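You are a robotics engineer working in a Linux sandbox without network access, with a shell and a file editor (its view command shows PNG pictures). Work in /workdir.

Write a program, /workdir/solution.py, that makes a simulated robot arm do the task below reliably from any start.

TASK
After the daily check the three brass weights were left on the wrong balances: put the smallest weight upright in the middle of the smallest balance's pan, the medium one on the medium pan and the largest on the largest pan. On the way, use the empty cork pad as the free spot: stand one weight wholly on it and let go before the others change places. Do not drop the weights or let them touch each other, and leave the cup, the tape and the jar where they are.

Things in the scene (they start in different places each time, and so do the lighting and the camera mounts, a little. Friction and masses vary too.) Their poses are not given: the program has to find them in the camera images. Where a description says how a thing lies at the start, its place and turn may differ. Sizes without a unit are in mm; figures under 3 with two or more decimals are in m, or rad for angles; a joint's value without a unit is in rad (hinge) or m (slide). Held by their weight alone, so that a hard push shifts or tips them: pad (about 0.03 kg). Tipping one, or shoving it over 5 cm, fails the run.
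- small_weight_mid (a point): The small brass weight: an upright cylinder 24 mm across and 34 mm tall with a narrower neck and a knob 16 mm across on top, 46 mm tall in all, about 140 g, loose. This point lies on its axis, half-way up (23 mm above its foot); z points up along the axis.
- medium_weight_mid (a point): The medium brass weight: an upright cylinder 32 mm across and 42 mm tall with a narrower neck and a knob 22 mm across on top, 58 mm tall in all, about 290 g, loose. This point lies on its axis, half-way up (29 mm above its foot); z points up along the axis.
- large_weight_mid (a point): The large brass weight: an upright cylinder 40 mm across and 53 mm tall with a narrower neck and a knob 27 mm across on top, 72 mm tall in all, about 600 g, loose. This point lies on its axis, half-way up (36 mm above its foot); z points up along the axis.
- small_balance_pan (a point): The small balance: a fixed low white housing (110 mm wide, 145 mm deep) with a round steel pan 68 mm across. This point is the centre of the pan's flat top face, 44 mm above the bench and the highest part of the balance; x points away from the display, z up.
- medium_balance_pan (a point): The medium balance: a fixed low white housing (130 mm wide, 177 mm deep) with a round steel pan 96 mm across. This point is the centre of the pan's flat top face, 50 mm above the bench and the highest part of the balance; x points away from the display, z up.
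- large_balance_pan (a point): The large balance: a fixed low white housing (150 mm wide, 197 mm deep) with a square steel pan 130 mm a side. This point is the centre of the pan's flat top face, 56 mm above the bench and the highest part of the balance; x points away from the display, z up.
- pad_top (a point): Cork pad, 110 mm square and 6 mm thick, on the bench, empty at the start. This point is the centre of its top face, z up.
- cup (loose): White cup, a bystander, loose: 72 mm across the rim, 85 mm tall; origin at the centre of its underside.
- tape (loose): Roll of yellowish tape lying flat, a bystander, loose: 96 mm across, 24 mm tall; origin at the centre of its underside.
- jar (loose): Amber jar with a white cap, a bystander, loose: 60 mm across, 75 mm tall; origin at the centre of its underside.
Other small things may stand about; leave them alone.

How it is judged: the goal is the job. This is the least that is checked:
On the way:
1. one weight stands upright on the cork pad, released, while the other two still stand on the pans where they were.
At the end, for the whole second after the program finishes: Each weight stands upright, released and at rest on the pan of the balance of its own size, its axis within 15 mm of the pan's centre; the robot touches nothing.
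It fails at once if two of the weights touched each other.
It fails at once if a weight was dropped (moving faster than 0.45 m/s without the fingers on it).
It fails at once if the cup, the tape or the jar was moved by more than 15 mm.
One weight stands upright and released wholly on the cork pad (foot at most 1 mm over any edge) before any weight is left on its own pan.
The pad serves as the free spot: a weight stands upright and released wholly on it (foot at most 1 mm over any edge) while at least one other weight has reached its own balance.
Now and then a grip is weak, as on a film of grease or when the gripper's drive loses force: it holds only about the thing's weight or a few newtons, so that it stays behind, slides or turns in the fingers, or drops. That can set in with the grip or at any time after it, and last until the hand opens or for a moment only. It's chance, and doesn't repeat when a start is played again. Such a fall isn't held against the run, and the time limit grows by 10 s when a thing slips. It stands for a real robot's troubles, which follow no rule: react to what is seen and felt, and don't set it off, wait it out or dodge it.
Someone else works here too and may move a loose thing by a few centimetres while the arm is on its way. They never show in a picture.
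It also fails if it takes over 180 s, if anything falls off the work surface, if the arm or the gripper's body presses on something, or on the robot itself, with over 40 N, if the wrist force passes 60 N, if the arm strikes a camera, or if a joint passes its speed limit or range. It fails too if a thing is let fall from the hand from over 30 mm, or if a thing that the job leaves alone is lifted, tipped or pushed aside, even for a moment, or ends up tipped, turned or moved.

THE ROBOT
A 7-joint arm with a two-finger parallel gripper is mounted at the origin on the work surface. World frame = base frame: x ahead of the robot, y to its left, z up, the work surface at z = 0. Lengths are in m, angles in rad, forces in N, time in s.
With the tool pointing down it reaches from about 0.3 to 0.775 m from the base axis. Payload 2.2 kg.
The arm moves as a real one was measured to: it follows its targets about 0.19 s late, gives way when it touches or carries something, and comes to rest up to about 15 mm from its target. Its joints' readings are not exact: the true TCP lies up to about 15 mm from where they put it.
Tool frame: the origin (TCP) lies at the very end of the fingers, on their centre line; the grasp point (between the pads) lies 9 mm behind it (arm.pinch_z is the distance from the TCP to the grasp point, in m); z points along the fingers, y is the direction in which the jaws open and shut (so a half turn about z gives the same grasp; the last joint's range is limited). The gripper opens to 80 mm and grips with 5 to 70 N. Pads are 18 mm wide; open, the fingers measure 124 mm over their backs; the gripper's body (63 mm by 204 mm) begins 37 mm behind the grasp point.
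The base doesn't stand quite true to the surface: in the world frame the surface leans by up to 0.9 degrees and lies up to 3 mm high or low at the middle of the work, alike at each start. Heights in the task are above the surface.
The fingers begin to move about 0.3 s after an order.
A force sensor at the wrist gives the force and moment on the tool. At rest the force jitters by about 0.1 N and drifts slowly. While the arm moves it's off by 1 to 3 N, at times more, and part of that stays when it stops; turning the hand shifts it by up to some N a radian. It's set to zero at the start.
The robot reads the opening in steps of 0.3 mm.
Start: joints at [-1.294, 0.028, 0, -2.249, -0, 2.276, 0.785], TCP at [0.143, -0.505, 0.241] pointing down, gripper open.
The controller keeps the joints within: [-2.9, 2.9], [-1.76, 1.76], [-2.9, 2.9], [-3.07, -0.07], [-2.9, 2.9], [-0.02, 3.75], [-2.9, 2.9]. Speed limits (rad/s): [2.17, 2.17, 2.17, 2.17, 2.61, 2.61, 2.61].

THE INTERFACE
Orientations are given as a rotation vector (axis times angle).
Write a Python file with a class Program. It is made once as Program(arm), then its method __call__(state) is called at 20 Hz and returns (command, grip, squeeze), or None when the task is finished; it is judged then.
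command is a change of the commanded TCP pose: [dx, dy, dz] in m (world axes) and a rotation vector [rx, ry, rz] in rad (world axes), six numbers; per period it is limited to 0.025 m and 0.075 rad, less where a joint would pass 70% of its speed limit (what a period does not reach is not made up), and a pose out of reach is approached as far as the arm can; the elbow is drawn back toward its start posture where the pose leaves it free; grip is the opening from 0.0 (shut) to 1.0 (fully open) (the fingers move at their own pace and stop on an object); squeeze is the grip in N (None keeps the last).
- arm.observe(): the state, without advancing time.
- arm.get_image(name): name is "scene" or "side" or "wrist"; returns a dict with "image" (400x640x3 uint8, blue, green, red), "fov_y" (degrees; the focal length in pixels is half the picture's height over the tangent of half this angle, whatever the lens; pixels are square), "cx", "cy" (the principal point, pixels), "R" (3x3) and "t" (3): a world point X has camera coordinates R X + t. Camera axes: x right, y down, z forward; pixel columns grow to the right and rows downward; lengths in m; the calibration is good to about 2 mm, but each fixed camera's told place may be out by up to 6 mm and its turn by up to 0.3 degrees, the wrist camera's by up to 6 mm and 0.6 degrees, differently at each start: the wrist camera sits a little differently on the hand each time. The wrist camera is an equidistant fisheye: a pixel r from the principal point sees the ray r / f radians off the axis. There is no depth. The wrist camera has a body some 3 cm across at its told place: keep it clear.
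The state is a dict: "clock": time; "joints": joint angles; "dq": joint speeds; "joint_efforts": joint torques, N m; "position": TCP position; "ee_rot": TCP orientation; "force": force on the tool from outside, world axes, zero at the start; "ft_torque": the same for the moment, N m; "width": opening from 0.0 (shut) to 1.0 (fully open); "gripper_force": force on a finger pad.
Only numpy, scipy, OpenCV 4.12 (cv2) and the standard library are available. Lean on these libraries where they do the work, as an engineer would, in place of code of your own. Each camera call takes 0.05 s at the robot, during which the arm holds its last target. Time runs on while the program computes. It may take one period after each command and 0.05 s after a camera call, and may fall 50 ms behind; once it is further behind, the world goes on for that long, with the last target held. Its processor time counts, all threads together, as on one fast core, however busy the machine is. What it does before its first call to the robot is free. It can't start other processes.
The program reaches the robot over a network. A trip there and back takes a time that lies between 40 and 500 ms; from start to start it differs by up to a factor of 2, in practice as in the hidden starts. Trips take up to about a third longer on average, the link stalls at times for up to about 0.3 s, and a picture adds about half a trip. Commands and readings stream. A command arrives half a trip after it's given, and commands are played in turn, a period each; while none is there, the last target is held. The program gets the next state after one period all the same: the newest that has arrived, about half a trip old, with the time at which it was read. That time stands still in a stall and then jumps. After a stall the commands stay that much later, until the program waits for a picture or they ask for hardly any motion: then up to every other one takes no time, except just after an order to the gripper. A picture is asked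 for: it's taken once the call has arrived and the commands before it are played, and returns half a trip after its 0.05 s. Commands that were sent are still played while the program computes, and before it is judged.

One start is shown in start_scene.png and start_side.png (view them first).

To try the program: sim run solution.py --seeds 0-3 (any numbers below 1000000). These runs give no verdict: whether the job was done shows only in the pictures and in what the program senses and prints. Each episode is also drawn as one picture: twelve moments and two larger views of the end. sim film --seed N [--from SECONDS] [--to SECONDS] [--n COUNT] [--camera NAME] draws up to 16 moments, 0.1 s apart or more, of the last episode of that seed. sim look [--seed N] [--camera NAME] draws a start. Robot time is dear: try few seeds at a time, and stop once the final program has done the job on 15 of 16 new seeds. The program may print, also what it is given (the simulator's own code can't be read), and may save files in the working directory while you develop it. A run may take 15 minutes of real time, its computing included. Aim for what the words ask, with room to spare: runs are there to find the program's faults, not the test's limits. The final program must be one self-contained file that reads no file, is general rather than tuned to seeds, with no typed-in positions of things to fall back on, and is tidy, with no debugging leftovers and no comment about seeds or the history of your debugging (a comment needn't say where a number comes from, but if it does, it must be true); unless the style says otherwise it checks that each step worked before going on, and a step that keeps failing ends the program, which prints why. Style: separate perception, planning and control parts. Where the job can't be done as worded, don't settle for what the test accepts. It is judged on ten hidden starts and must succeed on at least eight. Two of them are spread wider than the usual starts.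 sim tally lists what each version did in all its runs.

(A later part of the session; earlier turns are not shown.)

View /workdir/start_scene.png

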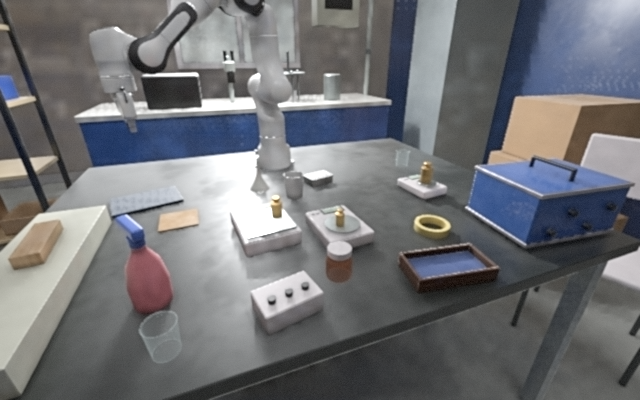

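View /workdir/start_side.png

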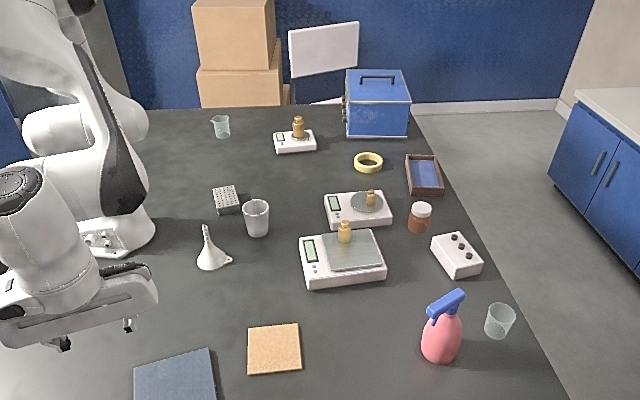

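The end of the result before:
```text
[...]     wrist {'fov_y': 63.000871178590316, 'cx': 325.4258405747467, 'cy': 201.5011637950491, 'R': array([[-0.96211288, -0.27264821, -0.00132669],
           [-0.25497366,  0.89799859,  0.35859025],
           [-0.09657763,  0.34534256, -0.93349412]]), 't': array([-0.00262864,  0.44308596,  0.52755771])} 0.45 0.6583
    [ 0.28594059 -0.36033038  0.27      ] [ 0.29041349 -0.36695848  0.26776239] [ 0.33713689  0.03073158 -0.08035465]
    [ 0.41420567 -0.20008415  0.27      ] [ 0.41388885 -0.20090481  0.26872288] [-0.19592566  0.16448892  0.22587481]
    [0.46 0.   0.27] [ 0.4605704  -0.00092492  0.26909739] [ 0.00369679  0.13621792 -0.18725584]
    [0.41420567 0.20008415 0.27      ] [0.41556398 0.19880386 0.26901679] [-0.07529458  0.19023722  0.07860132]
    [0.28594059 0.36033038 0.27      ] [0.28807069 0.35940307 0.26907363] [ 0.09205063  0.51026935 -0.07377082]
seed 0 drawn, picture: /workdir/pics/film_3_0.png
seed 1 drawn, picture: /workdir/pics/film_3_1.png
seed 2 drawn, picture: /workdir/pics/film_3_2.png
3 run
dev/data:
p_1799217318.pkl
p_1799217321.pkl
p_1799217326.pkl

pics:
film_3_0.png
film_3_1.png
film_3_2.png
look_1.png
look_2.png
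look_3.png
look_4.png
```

```bash
cd /workdir; cat > dev/v.py <<'E'
import pickle,glob,cv2,numpy as np
from scipy.spatial.transform import Rotation as Ro
np.set_printoptions(precision=4,suppress=True)
for k,f in enumerate(sorted(glob.glob('dev/data/p_*.pkl'))):
    shots,log=pickle.load(open(f,'rb'))
    ims=[s[1]['image'] for s in shots]
    ims=[ims[1]]+ims[3:8]
    cv2.imwrite(f'dev/m{k}.png',np.vstack([np.hstack(ims[i:i+2]) for i in (0,2,4)]))
    for n,im,a,b in shots:
        C=-im['R'].T@im['t']
        if n=='wrist':
            Rt=Ro.from_rotvec(b['ee_rot']).as_matrix()
            print(n,Rt.T@(C-b['position']),(Rt.T@im['R'].T).ravel(),b['clock']-a['clock'])
        else: print(n,C)
E
python3 dev/v.py
```

View /workdir/dev/m0.png

View /workdir/dev/m1.png

View /workdir/dev/m2.png

```text
scene [ 1.2944 -0.3076  0.4135]
side [ 0.4738 -0.922   0.8117]
wrist [ 0.0776  0.0035 -0.0914] [-0.0007 -0.9329 -0.3602  1.     -0.0002 -0.0015  0.0013 -0.3602  0.9329] 0.14159999999999998
wrist [ 0.0776  0.0035 -0.0914] [-0.0008 -0.9329 -0.3602  1.     -0.0004 -0.001   0.0008 -0.3602  0.9329] 0.1499999999999999
wrist [ 0.0776  0.0035 -0.0914] [-0.0008 -0.9328 -0.3603  1.     -0.0006 -0.0007  0.0004 -0.3603  0.9328] 0.15000000000000036
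wrist [ 0.0776  0.0035 -0.0913] [-0.0008 -0.9328 -0.3604  1.     -0.0007 -0.0005  0.0002 -0.3604  0.9328] 0.16670000000000051
wrist [ 0.0776  0.0036 -0.0913] [-0.0009 -0.9328 -0.3604  1.     -0.0008 -0.0004  0.0001 -0.3604  0.9328] 0.16670000000000051
wrist [ 0.0776  0.0035 -0.0913] [-0.0008 -0.9328 -0.3604  1.     -0.0008 -0.0003 -0.     -0.3604  0.9328] 0.16670000000000051
scene [ 1.2944 -0.3076  0.4135]
side [ 0.4738 -0.922   0.8117]
scene [ 1.2915 -0.2864  0.452 ]
side [ 0.4743 -0.9362  0.7972]
wrist [ 0.0776  0.0035 -0.0914] [-0.0007 -0.9329 -0.3602  1.     -0.0002 -0.0015  0.0013 -0.3602  0.9329] 0.19169999999999998
wrist [ 0.0776  0.0035 -0.0914] [-0.0008 -0.9329 -0.3602  1.     -0.0004 -0.0009  0.0007 -0.3602  0.9329] 0.19169999999999998
wrist [ 0.0776  0.0035 -0.0913] [-0.0008 -0.9328 -0.3604  1.     -0.0006 -0.0006  0.0003 -0.3604  0.9328] 0.16659999999999986
wrist [ 0.0776  0.0035 -0.0913] [-0.0008 -0.9328 -0.3604  1.     -0.0007 -0.0005  0.0002 -0.3604  0.9328] 0.16669999999999874
wrist [ 0.0776  0.0035 -0.0913] [-0.0008 -0.9328 -0.3604  1.     -0.0007 -0.0004  0.0001 -0.3604  0.9328] 0.16670000000000051
wrist [ 0.0776  0.0036 -0.0913] [-0.0009 -0.9328 -0.3605  1.     -0.0008 -0.0003 -0.     -0.3605  0.9328] 0.17499999999999893
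scene [ 1.2915 -0.2864  0.452 ]
side [ 0.4743 -0.9362  0.7972]
scene [ 1.3108 -0.2802  0.4378]
side [ 0.4701 -0.9182  0.8335]
wrist [ 0.0776  0.0035 -0.0915] [-0.0007 -0.9329 -0.3602  1.     -0.0002 -0.0015  0.0013 -0.3602  0.9329] 0.20829999999999999
wrist [ 0.0776  0.0035 -0.0914] [-0.0008 -0.9329 -0.3602  1.     -0.0005 -0.0009  0.0006 -0.3602  0.9329] 0.24160000000000004
wrist [ 0.0776  0.0035 -0.0913] [-0.0009 -0.9328 -0.3604  1.     -0.0008 -0.0004  0.0001 -0.3604  0.9328] 0.35829999999999984
wrist [ 0.0776  0.0035 -0.0913] [-0.0009 -0.9328 -0.3605  1.     -0.0009 -0.0002 -0.0001 -0.3605  0.9328] 0.2333999999999996
wrist [ 0.0776  0.0036 -0.0913] [-0.0009 -0.9328 -0.3605  1.     -0.0009 -0.0001 -0.0002 -0.3605  0.9328] 0.31670000000000087
wrist [ 0.0776  0.0035 -0.0913] [-0.0008 -0.9328 -0.3604  1.     -0.0008 -0.0003 -0.     -0.3604  0.9328] 0.21669999999999945
scene [ 1.3108 -0.2802  0.4378]
side [ 0.4701 -0.9182  0.8335]
```

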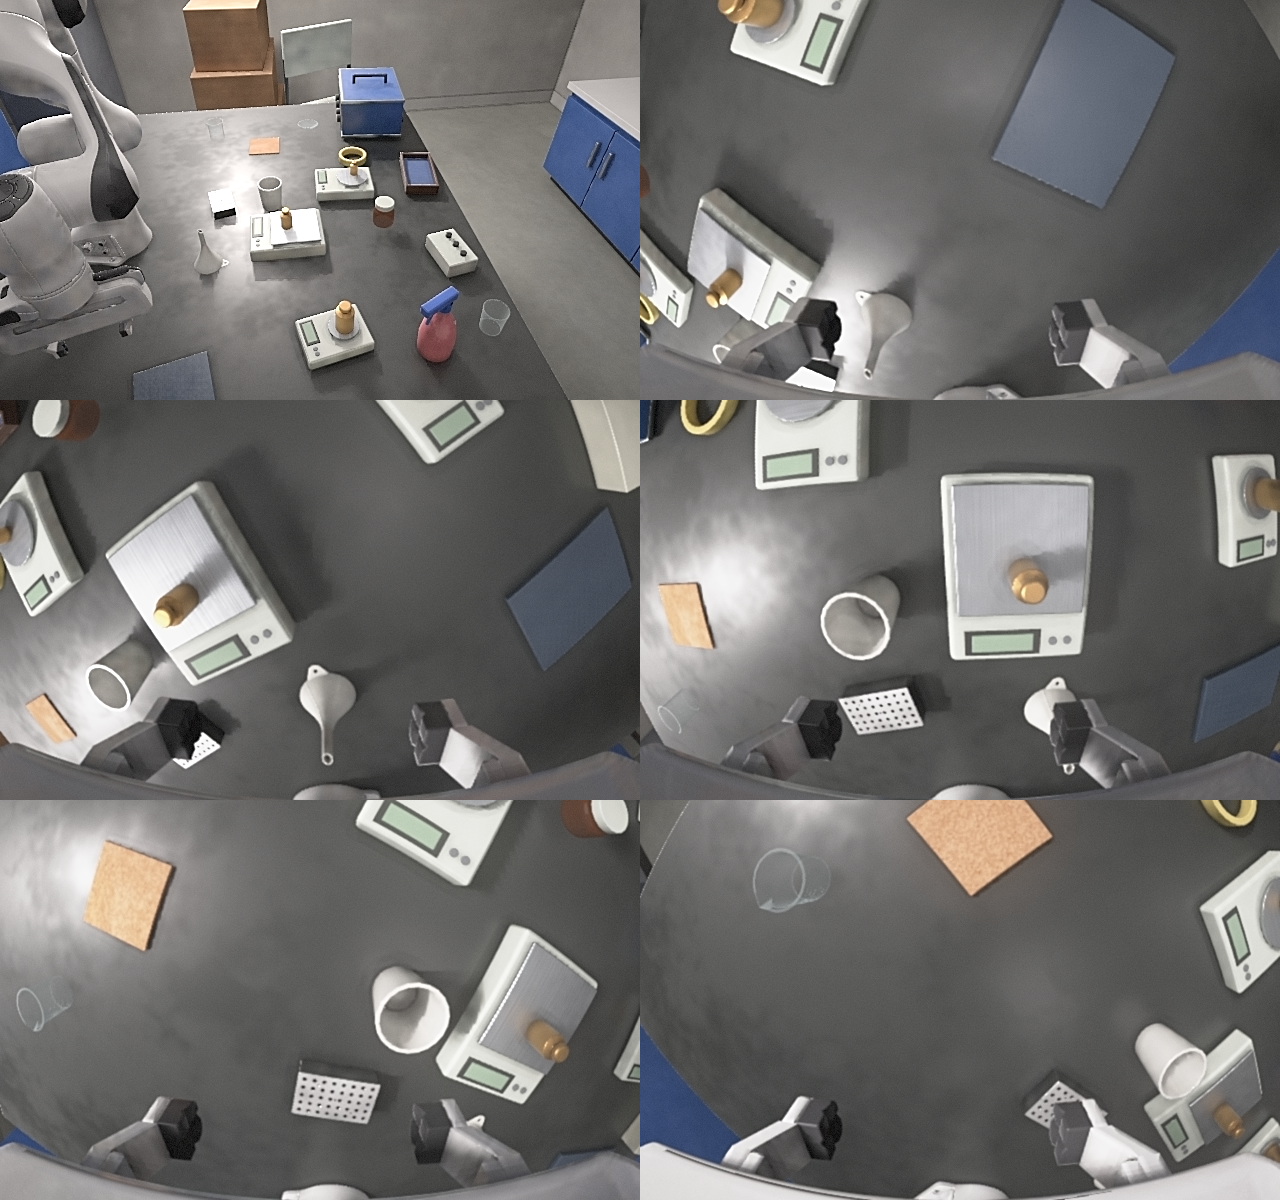

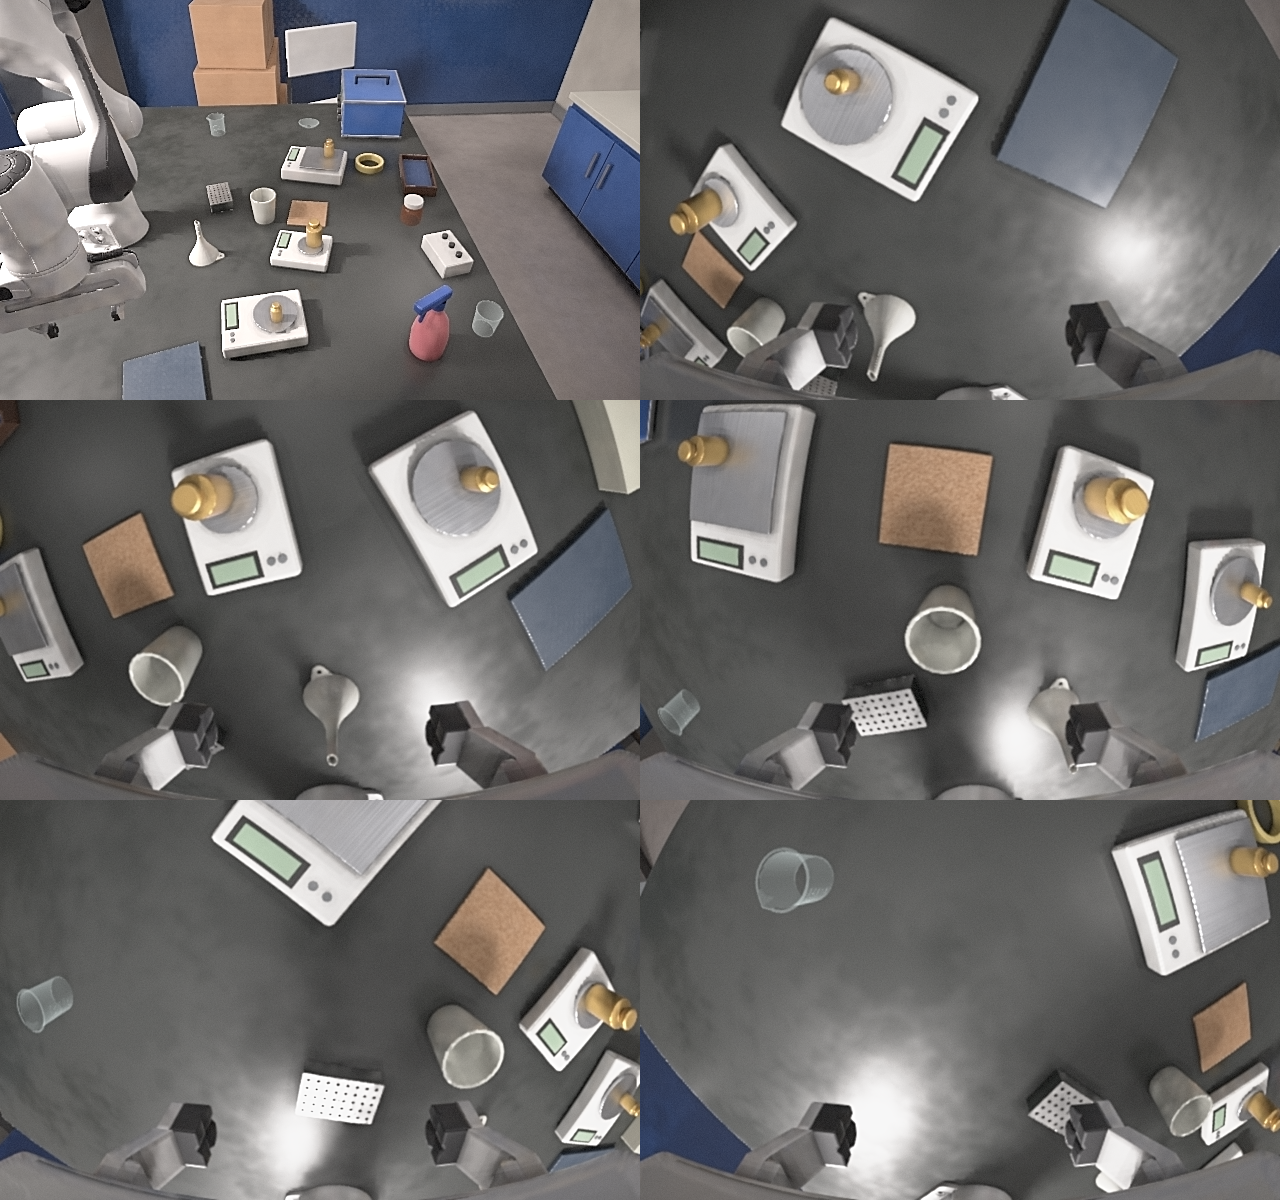

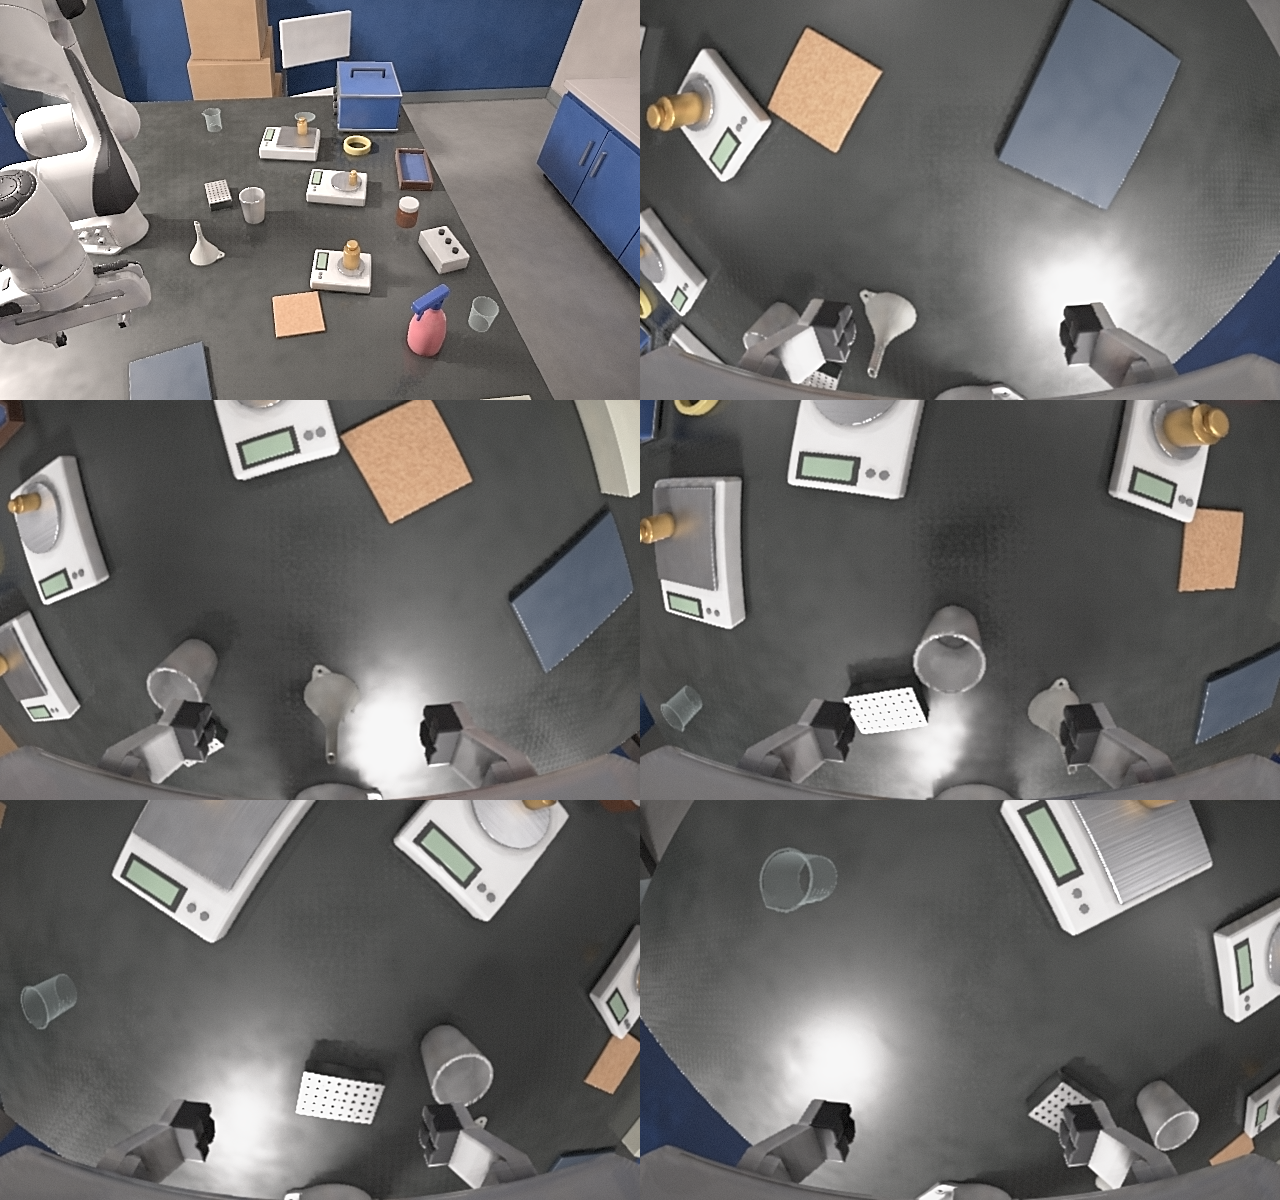

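```bash
cd /workdir; cat > dev/v2.py <<'E'
import pickle,glob,cv2,numpy as np
rows=[];r2=[]
for k,f in enumerate(sorted(glob.glob('dev/data/p_*.pkl'))):
    shots,log=pickle.load(open(f,'rb'))
    W=[s[1] for s in shots if s[0]=='wrist']
    med=np.median([w['image'] for w in W],axis=0)
    med=(255*(med/255)**0.6).astype(np.uint8)
    c=np.hstack([med[280:400,100:240],med[280:400,400:540]])
    rows.append(cv2.resize(c,None,fx=4,fy=4,interpolation=cv2.INTER_CUBIC))
    def ortho(w,z):
        xs,ys=np.meshgrid(np.arange(0.8,0.25,-0.001),np.arange(0.45,-0.45,-0.001),indexing='ij')
        P=np.stack([xs,ys,xs*0+z],-1)@w['R'].T+w['t']; r=np.hypot(P[...,0],P[...,1]); th=np.arctan2(r,P[...,2])
        fo=200/np.tan(np.radians(w['fov_y'])/2)
        return cv2.remap(w['image'],(w['cx']+fo*th*P[...,0]/r).astype('f4'),(w['cy']+fo*th*P[...,1]/r).astype('f4'),cv2.INTER_LINEAR)
    r2.append(np.hstack([ortho(W[2],.04),ortho(W[3],.04)]))
cv2.imwrite('dev/a.png',np.vstack(rows));cv2.imwrite('dev/b.png',np.vstack(r2))
E
python3 dev/v2.py
```

View /workdir/dev/a.png

View /workdir/dev/b.png

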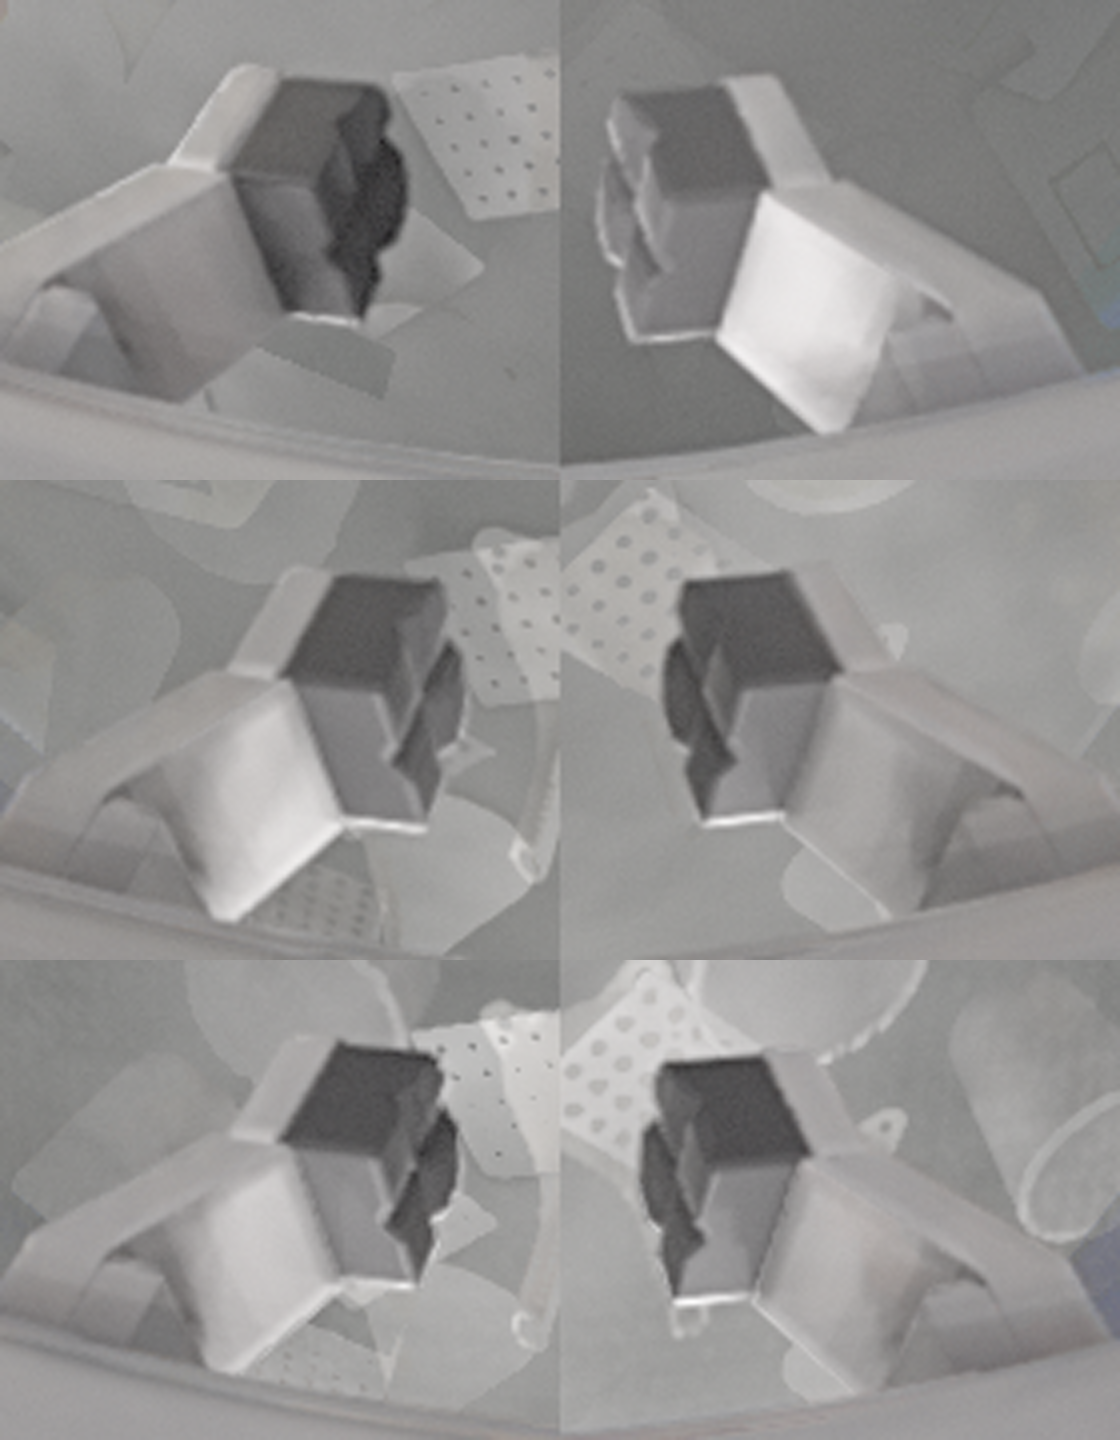

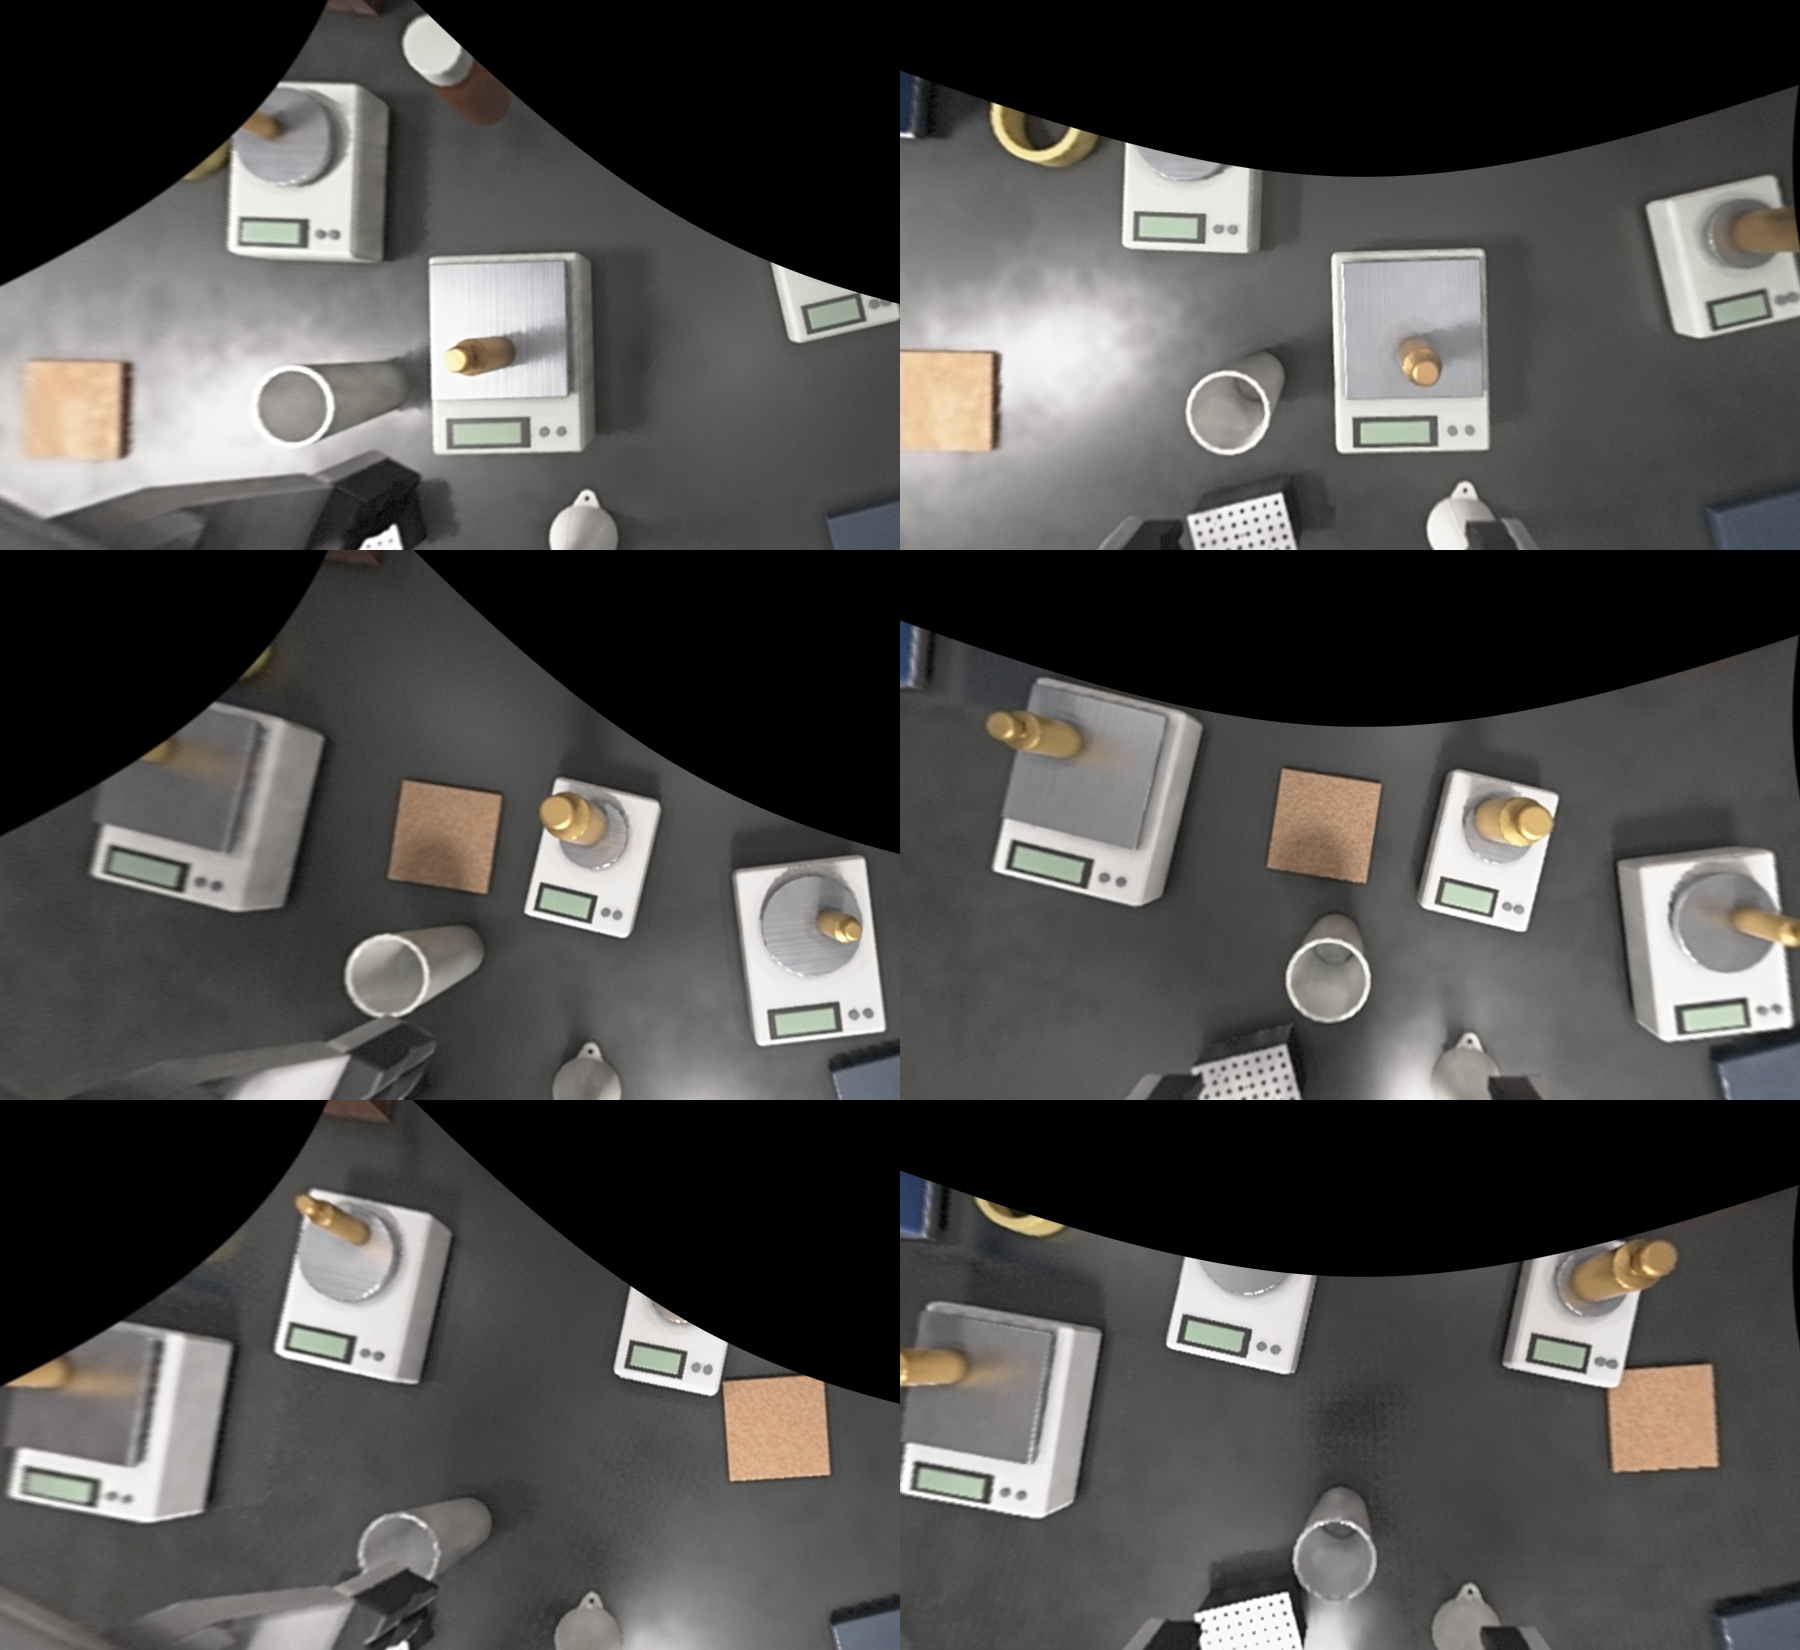

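```bash
cd /workdir; cat > dev/probe2.py <<'E'
import numpy as np, pickle, time, os
from scipy.spatial.transform import Rotation as Ro
class Program:
    def __init__(s, arm):
        s.arm=arm; s.g=s.run(); s.log=[]; s.shots=[]; s.grip=1.0
    def shot(s,n,tag=''):
        im=s.arm.get_image(n); b=s.arm.observe()
        s.shots.append((n,im,tag,b))
    def move(s,p,yaw,T,w=20):
        p=np.array(p);p0=s.p.copy(); n=int(T*20); last=0
        for i in range(1,n+1):
            u=i/n; u=u**3*(10-15*u+6*u*u)
            yield (list(np.r_[(p-p0)*(u-last),0,0,(yaw-s.yaw)*(u-last)]),s.grip,40); last=u
        s.p,s.yaw=p,yaw
        for i in range(w): yield ([0]*6,s.grip,40)
    def run(s):
        st=s.st; s.p=np.array(st['position']); R=Ro.from_rotvec(st['ee_rot']).as_matrix(); s.yaw=np.arctan2(R[1,0],R[0,0])
        for n in ('scene','side','wrist'): s.shot(n,'start')
        for y in (-0.3,0,0.3):
            yield from s.move([0.55,y,0.36],0,2); s.shot('wrist','survey')
        for name,p in (('L',(0.58,0.265)),('P',(0.525,0.025)),('S',(0.53,-0.153)),('M',(0.44,-0.37))):
            yield from s.move([*p,0.24],0,2); s.shot('wrist',name)
            yield from s.move([*p,0.16],0,1); s.shot('wrist',name)
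            if name in 'LSM':
                for yaw in (1.2,2.4) if name=='M' else (1.5,3.0):
                    yield from s.move([*p,0.16],yaw,2); s.shot('wrist',name)
                    print(name,s.st['joints'],s.st['position'],s.st['force'])
                yield from s.move([*p,0.2],0,3.5,2)
        yield from s.move([0.56,0.23,0.2],0,3)
        s.grip=0.0
        yield from s.move([0.555,0.24,0.085],0,2); s.shot('wrist','closed')
        f0=s.st['force'][2]
        for i in range(120):
            if s.st['force'][2]-f0>4: break
            yield ([0,0,-0.0005,0,0,0],0,40); s.p=s.p+[0,0,-0.0005]
        yield from s.move(s.p,0,0.1); s.shot('wrist','touch')
        print('touch',s.p,s.st['position'],s.st['force'],s.st['clock'])
        yield from s.move([0.555,0.24,0.2],0,2)
        pickle.dump((s.shots,s.log),open('/workdir/dev/data/q.pkl','wb'))
    def __call__(s,st):
        s.st=st
        c=next(s.g,None); s.log.append((st,c)); return c
E
sim run dev/probe2.py --seeds 0
cat > dev/v3.py <<'E'
import pickle,cv2,numpy as np
shots,log=pickle.load(open('dev/data/q.pkl','rb'))
ims=[s[1]['image'] for s in shots[3:]]
while len(ims)%3: ims.append(ims[0]*0)
M=np.vstack([np.hstack(ims[i:i+3]) for i in range(0,len(ims),3)])
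cv2.imwrite('dev/a.png',M[:1200]);cv2.imwrite('dev/b.png',M[1200:])
np.set_printoptions(precision=4,suppress=True)
for st,c in log[-110:-55:2]: print(round(st['clock'],2),st['position'],st['force'],c[0][2])
E
python3 dev/v3.py
```

View /workdir/dev/a.png

View /workdir/dev/b.png

```text
seed 0: ran (78.34 s, 0.09 s of it while the program computed)
  peaks (forces smoothed over 0.04 s; joint_speed as a share of its limit): {'wrist_N': 6.6, 'joint_speed': 0.57}
  printed:
    L [ 0.29606357  0.45858966  0.14208466 -1.85677692 -0.0951647   2.30067489
     -0.21815826] [0.58123473 0.26292181 0.16242362] [-0.60227067 -2.49946749 -0.07551761]
    L [ 0.2677912   0.46359722  0.17325763 -1.85678488 -0.11688902  2.30067921
     -1.70496244] [0.58091901 0.26276004 0.16053817] [ 0.59929391 -1.58703347 -0.0872717 ]
    S [-0.37101831  0.24027802  0.09131382 -2.20024772 -0.02234289  2.4282155
     -1.01110157] [ 0.53027266 -0.15169891  0.16034936] [-0.6953636  -2.01562914 -0.30180306]
    S [-0.4115318   0.24028694  0.13199221 -2.20024075 -0.04397337  2.4282128
     -2.49749494] [ 0.53033387 -0.15229748  0.16093609] [ 0.9467517  -2.15398193 -0.05245919]
    M [-0.77000224  0.29679073  0.07555053 -2.11453975 -0.02185115  2.39918655
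     -1.17396083] [ 0.44144608 -0.36752412  0.16023116] [-1.44095138 -1.93019967  0.31381929]
    M [-0.81288493  0.29679245  0.11807639 -2.11454529 -0.04738007  2.39918206
     -2.35903373] [ 0.44082669 -0.36865561  0.16090198] [ 0.40672546 -2.39443531 -0.01909118]
    touch [0.555  0.24   0.0505] [0.55285037 0.23608799 0.06173755] [-3.75585268 -1.7599654   5.89938791] 73.7583
seed 0 drawn, picture: /workdir/pics/film_4_0.png
1 run
71.26 [0.5536 0.2362 0.0706] [-1.7319 -1.022   0.0584] -0.0005
71.37 [0.5535 0.2362 0.0695] [-1.8177 -0.58    0.2387] -0.0005
71.46 [0.5534 0.2362 0.0686] [-1.3929 -0.7147  0.2291] -0.0005
71.56 [0.5533 0.2362 0.0676] [-1.6244 -0.5186  0.1172] -0.0005
71.67 [0.5532 0.2362 0.0665] [-1.4456 -0.6989 -0.0388] -0.0005
71.77 [0.5531 0.2361 0.0655] [-1.4418 -0.7627  0.1303] -0.0005
71.87 [0.5531 0.2361 0.0645] [-1.4439 -1.0488  0.0233] -0.0005
71.96 [0.553  0.2361 0.0636] [-1.3958 -0.7337  0.0719] -0.0005
72.06 [0.5529 0.2361 0.0626] [-1.4108 -0.9914  0.2044] -0.0005
72.17 [0.5528 0.2361 0.0618] [-3.0003 -1.3073  2.6691] -0.0005
72.25 [0.5529 0.2361 0.0618] [-2.746  -1.2158  2.9122] -0.0005
72.36 [0.5529 0.2361 0.0618] [-2.818  -1.6438  2.2987] -0.0005
72.47 [0.5529 0.2361 0.0618] [-2.7357 -1.3995  3.5254] -0.0005
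72.56 [0.5529 0.2361 0.0618] [-2.7115 -1.2043  3.7597] -0.0005
72.67 [0.5529 0.2361 0.0618] [-2.9653 -1.498   4.0519] 0.0
72.75 [0.5529 0.2361 0.0618] [-3.1677 -1.7796  4.6875] 0
72.87 [0.5529 0.2361 0.0617] [-3.5202 -1.7204  5.1653] 0
72.97 [0.5529 0.2361 0.0617] [-3.472  -1.6101  5.3088] 0
73.06 [0.5529 0.2361 0.0617] [-3.4673 -1.7128  5.332 ] 0
73.17 [0.5529 0.2361 0.0617] [-3.5553 -1.7193  5.4709] 0
73.26 [0.5528 0.2361 0.0617] [-3.4375 -1.7929  5.4723] 0
73.37 [0.5528 0.2361 0.0617] [-3.4254 -1.8756  5.5361] 0
73.45 [0.5528 0.2361 0.0617] [-3.5702 -1.8989  5.85  ] 0
73.56 [0.5528 0.2361 0.0617] [-3.7083 -1.8334  5.6889] 0
73.67 [0.5528 0.2361 0.0617] [-3.6946 -1.7249  5.8667] 0
73.76 [0.5529 0.2361 0.0617] [-3.7559 -1.76    5.8994] 2.249215820312501e-05
74.02 [0.5528 0.2361 0.0617] [-3.7075 -1.8777  5.958 ] 0.0003887379589843749
74.12 [0.5528 0.2361 0.0617] [-3.7775 -1.7943  6.0243] 0.0011200907910156248
```

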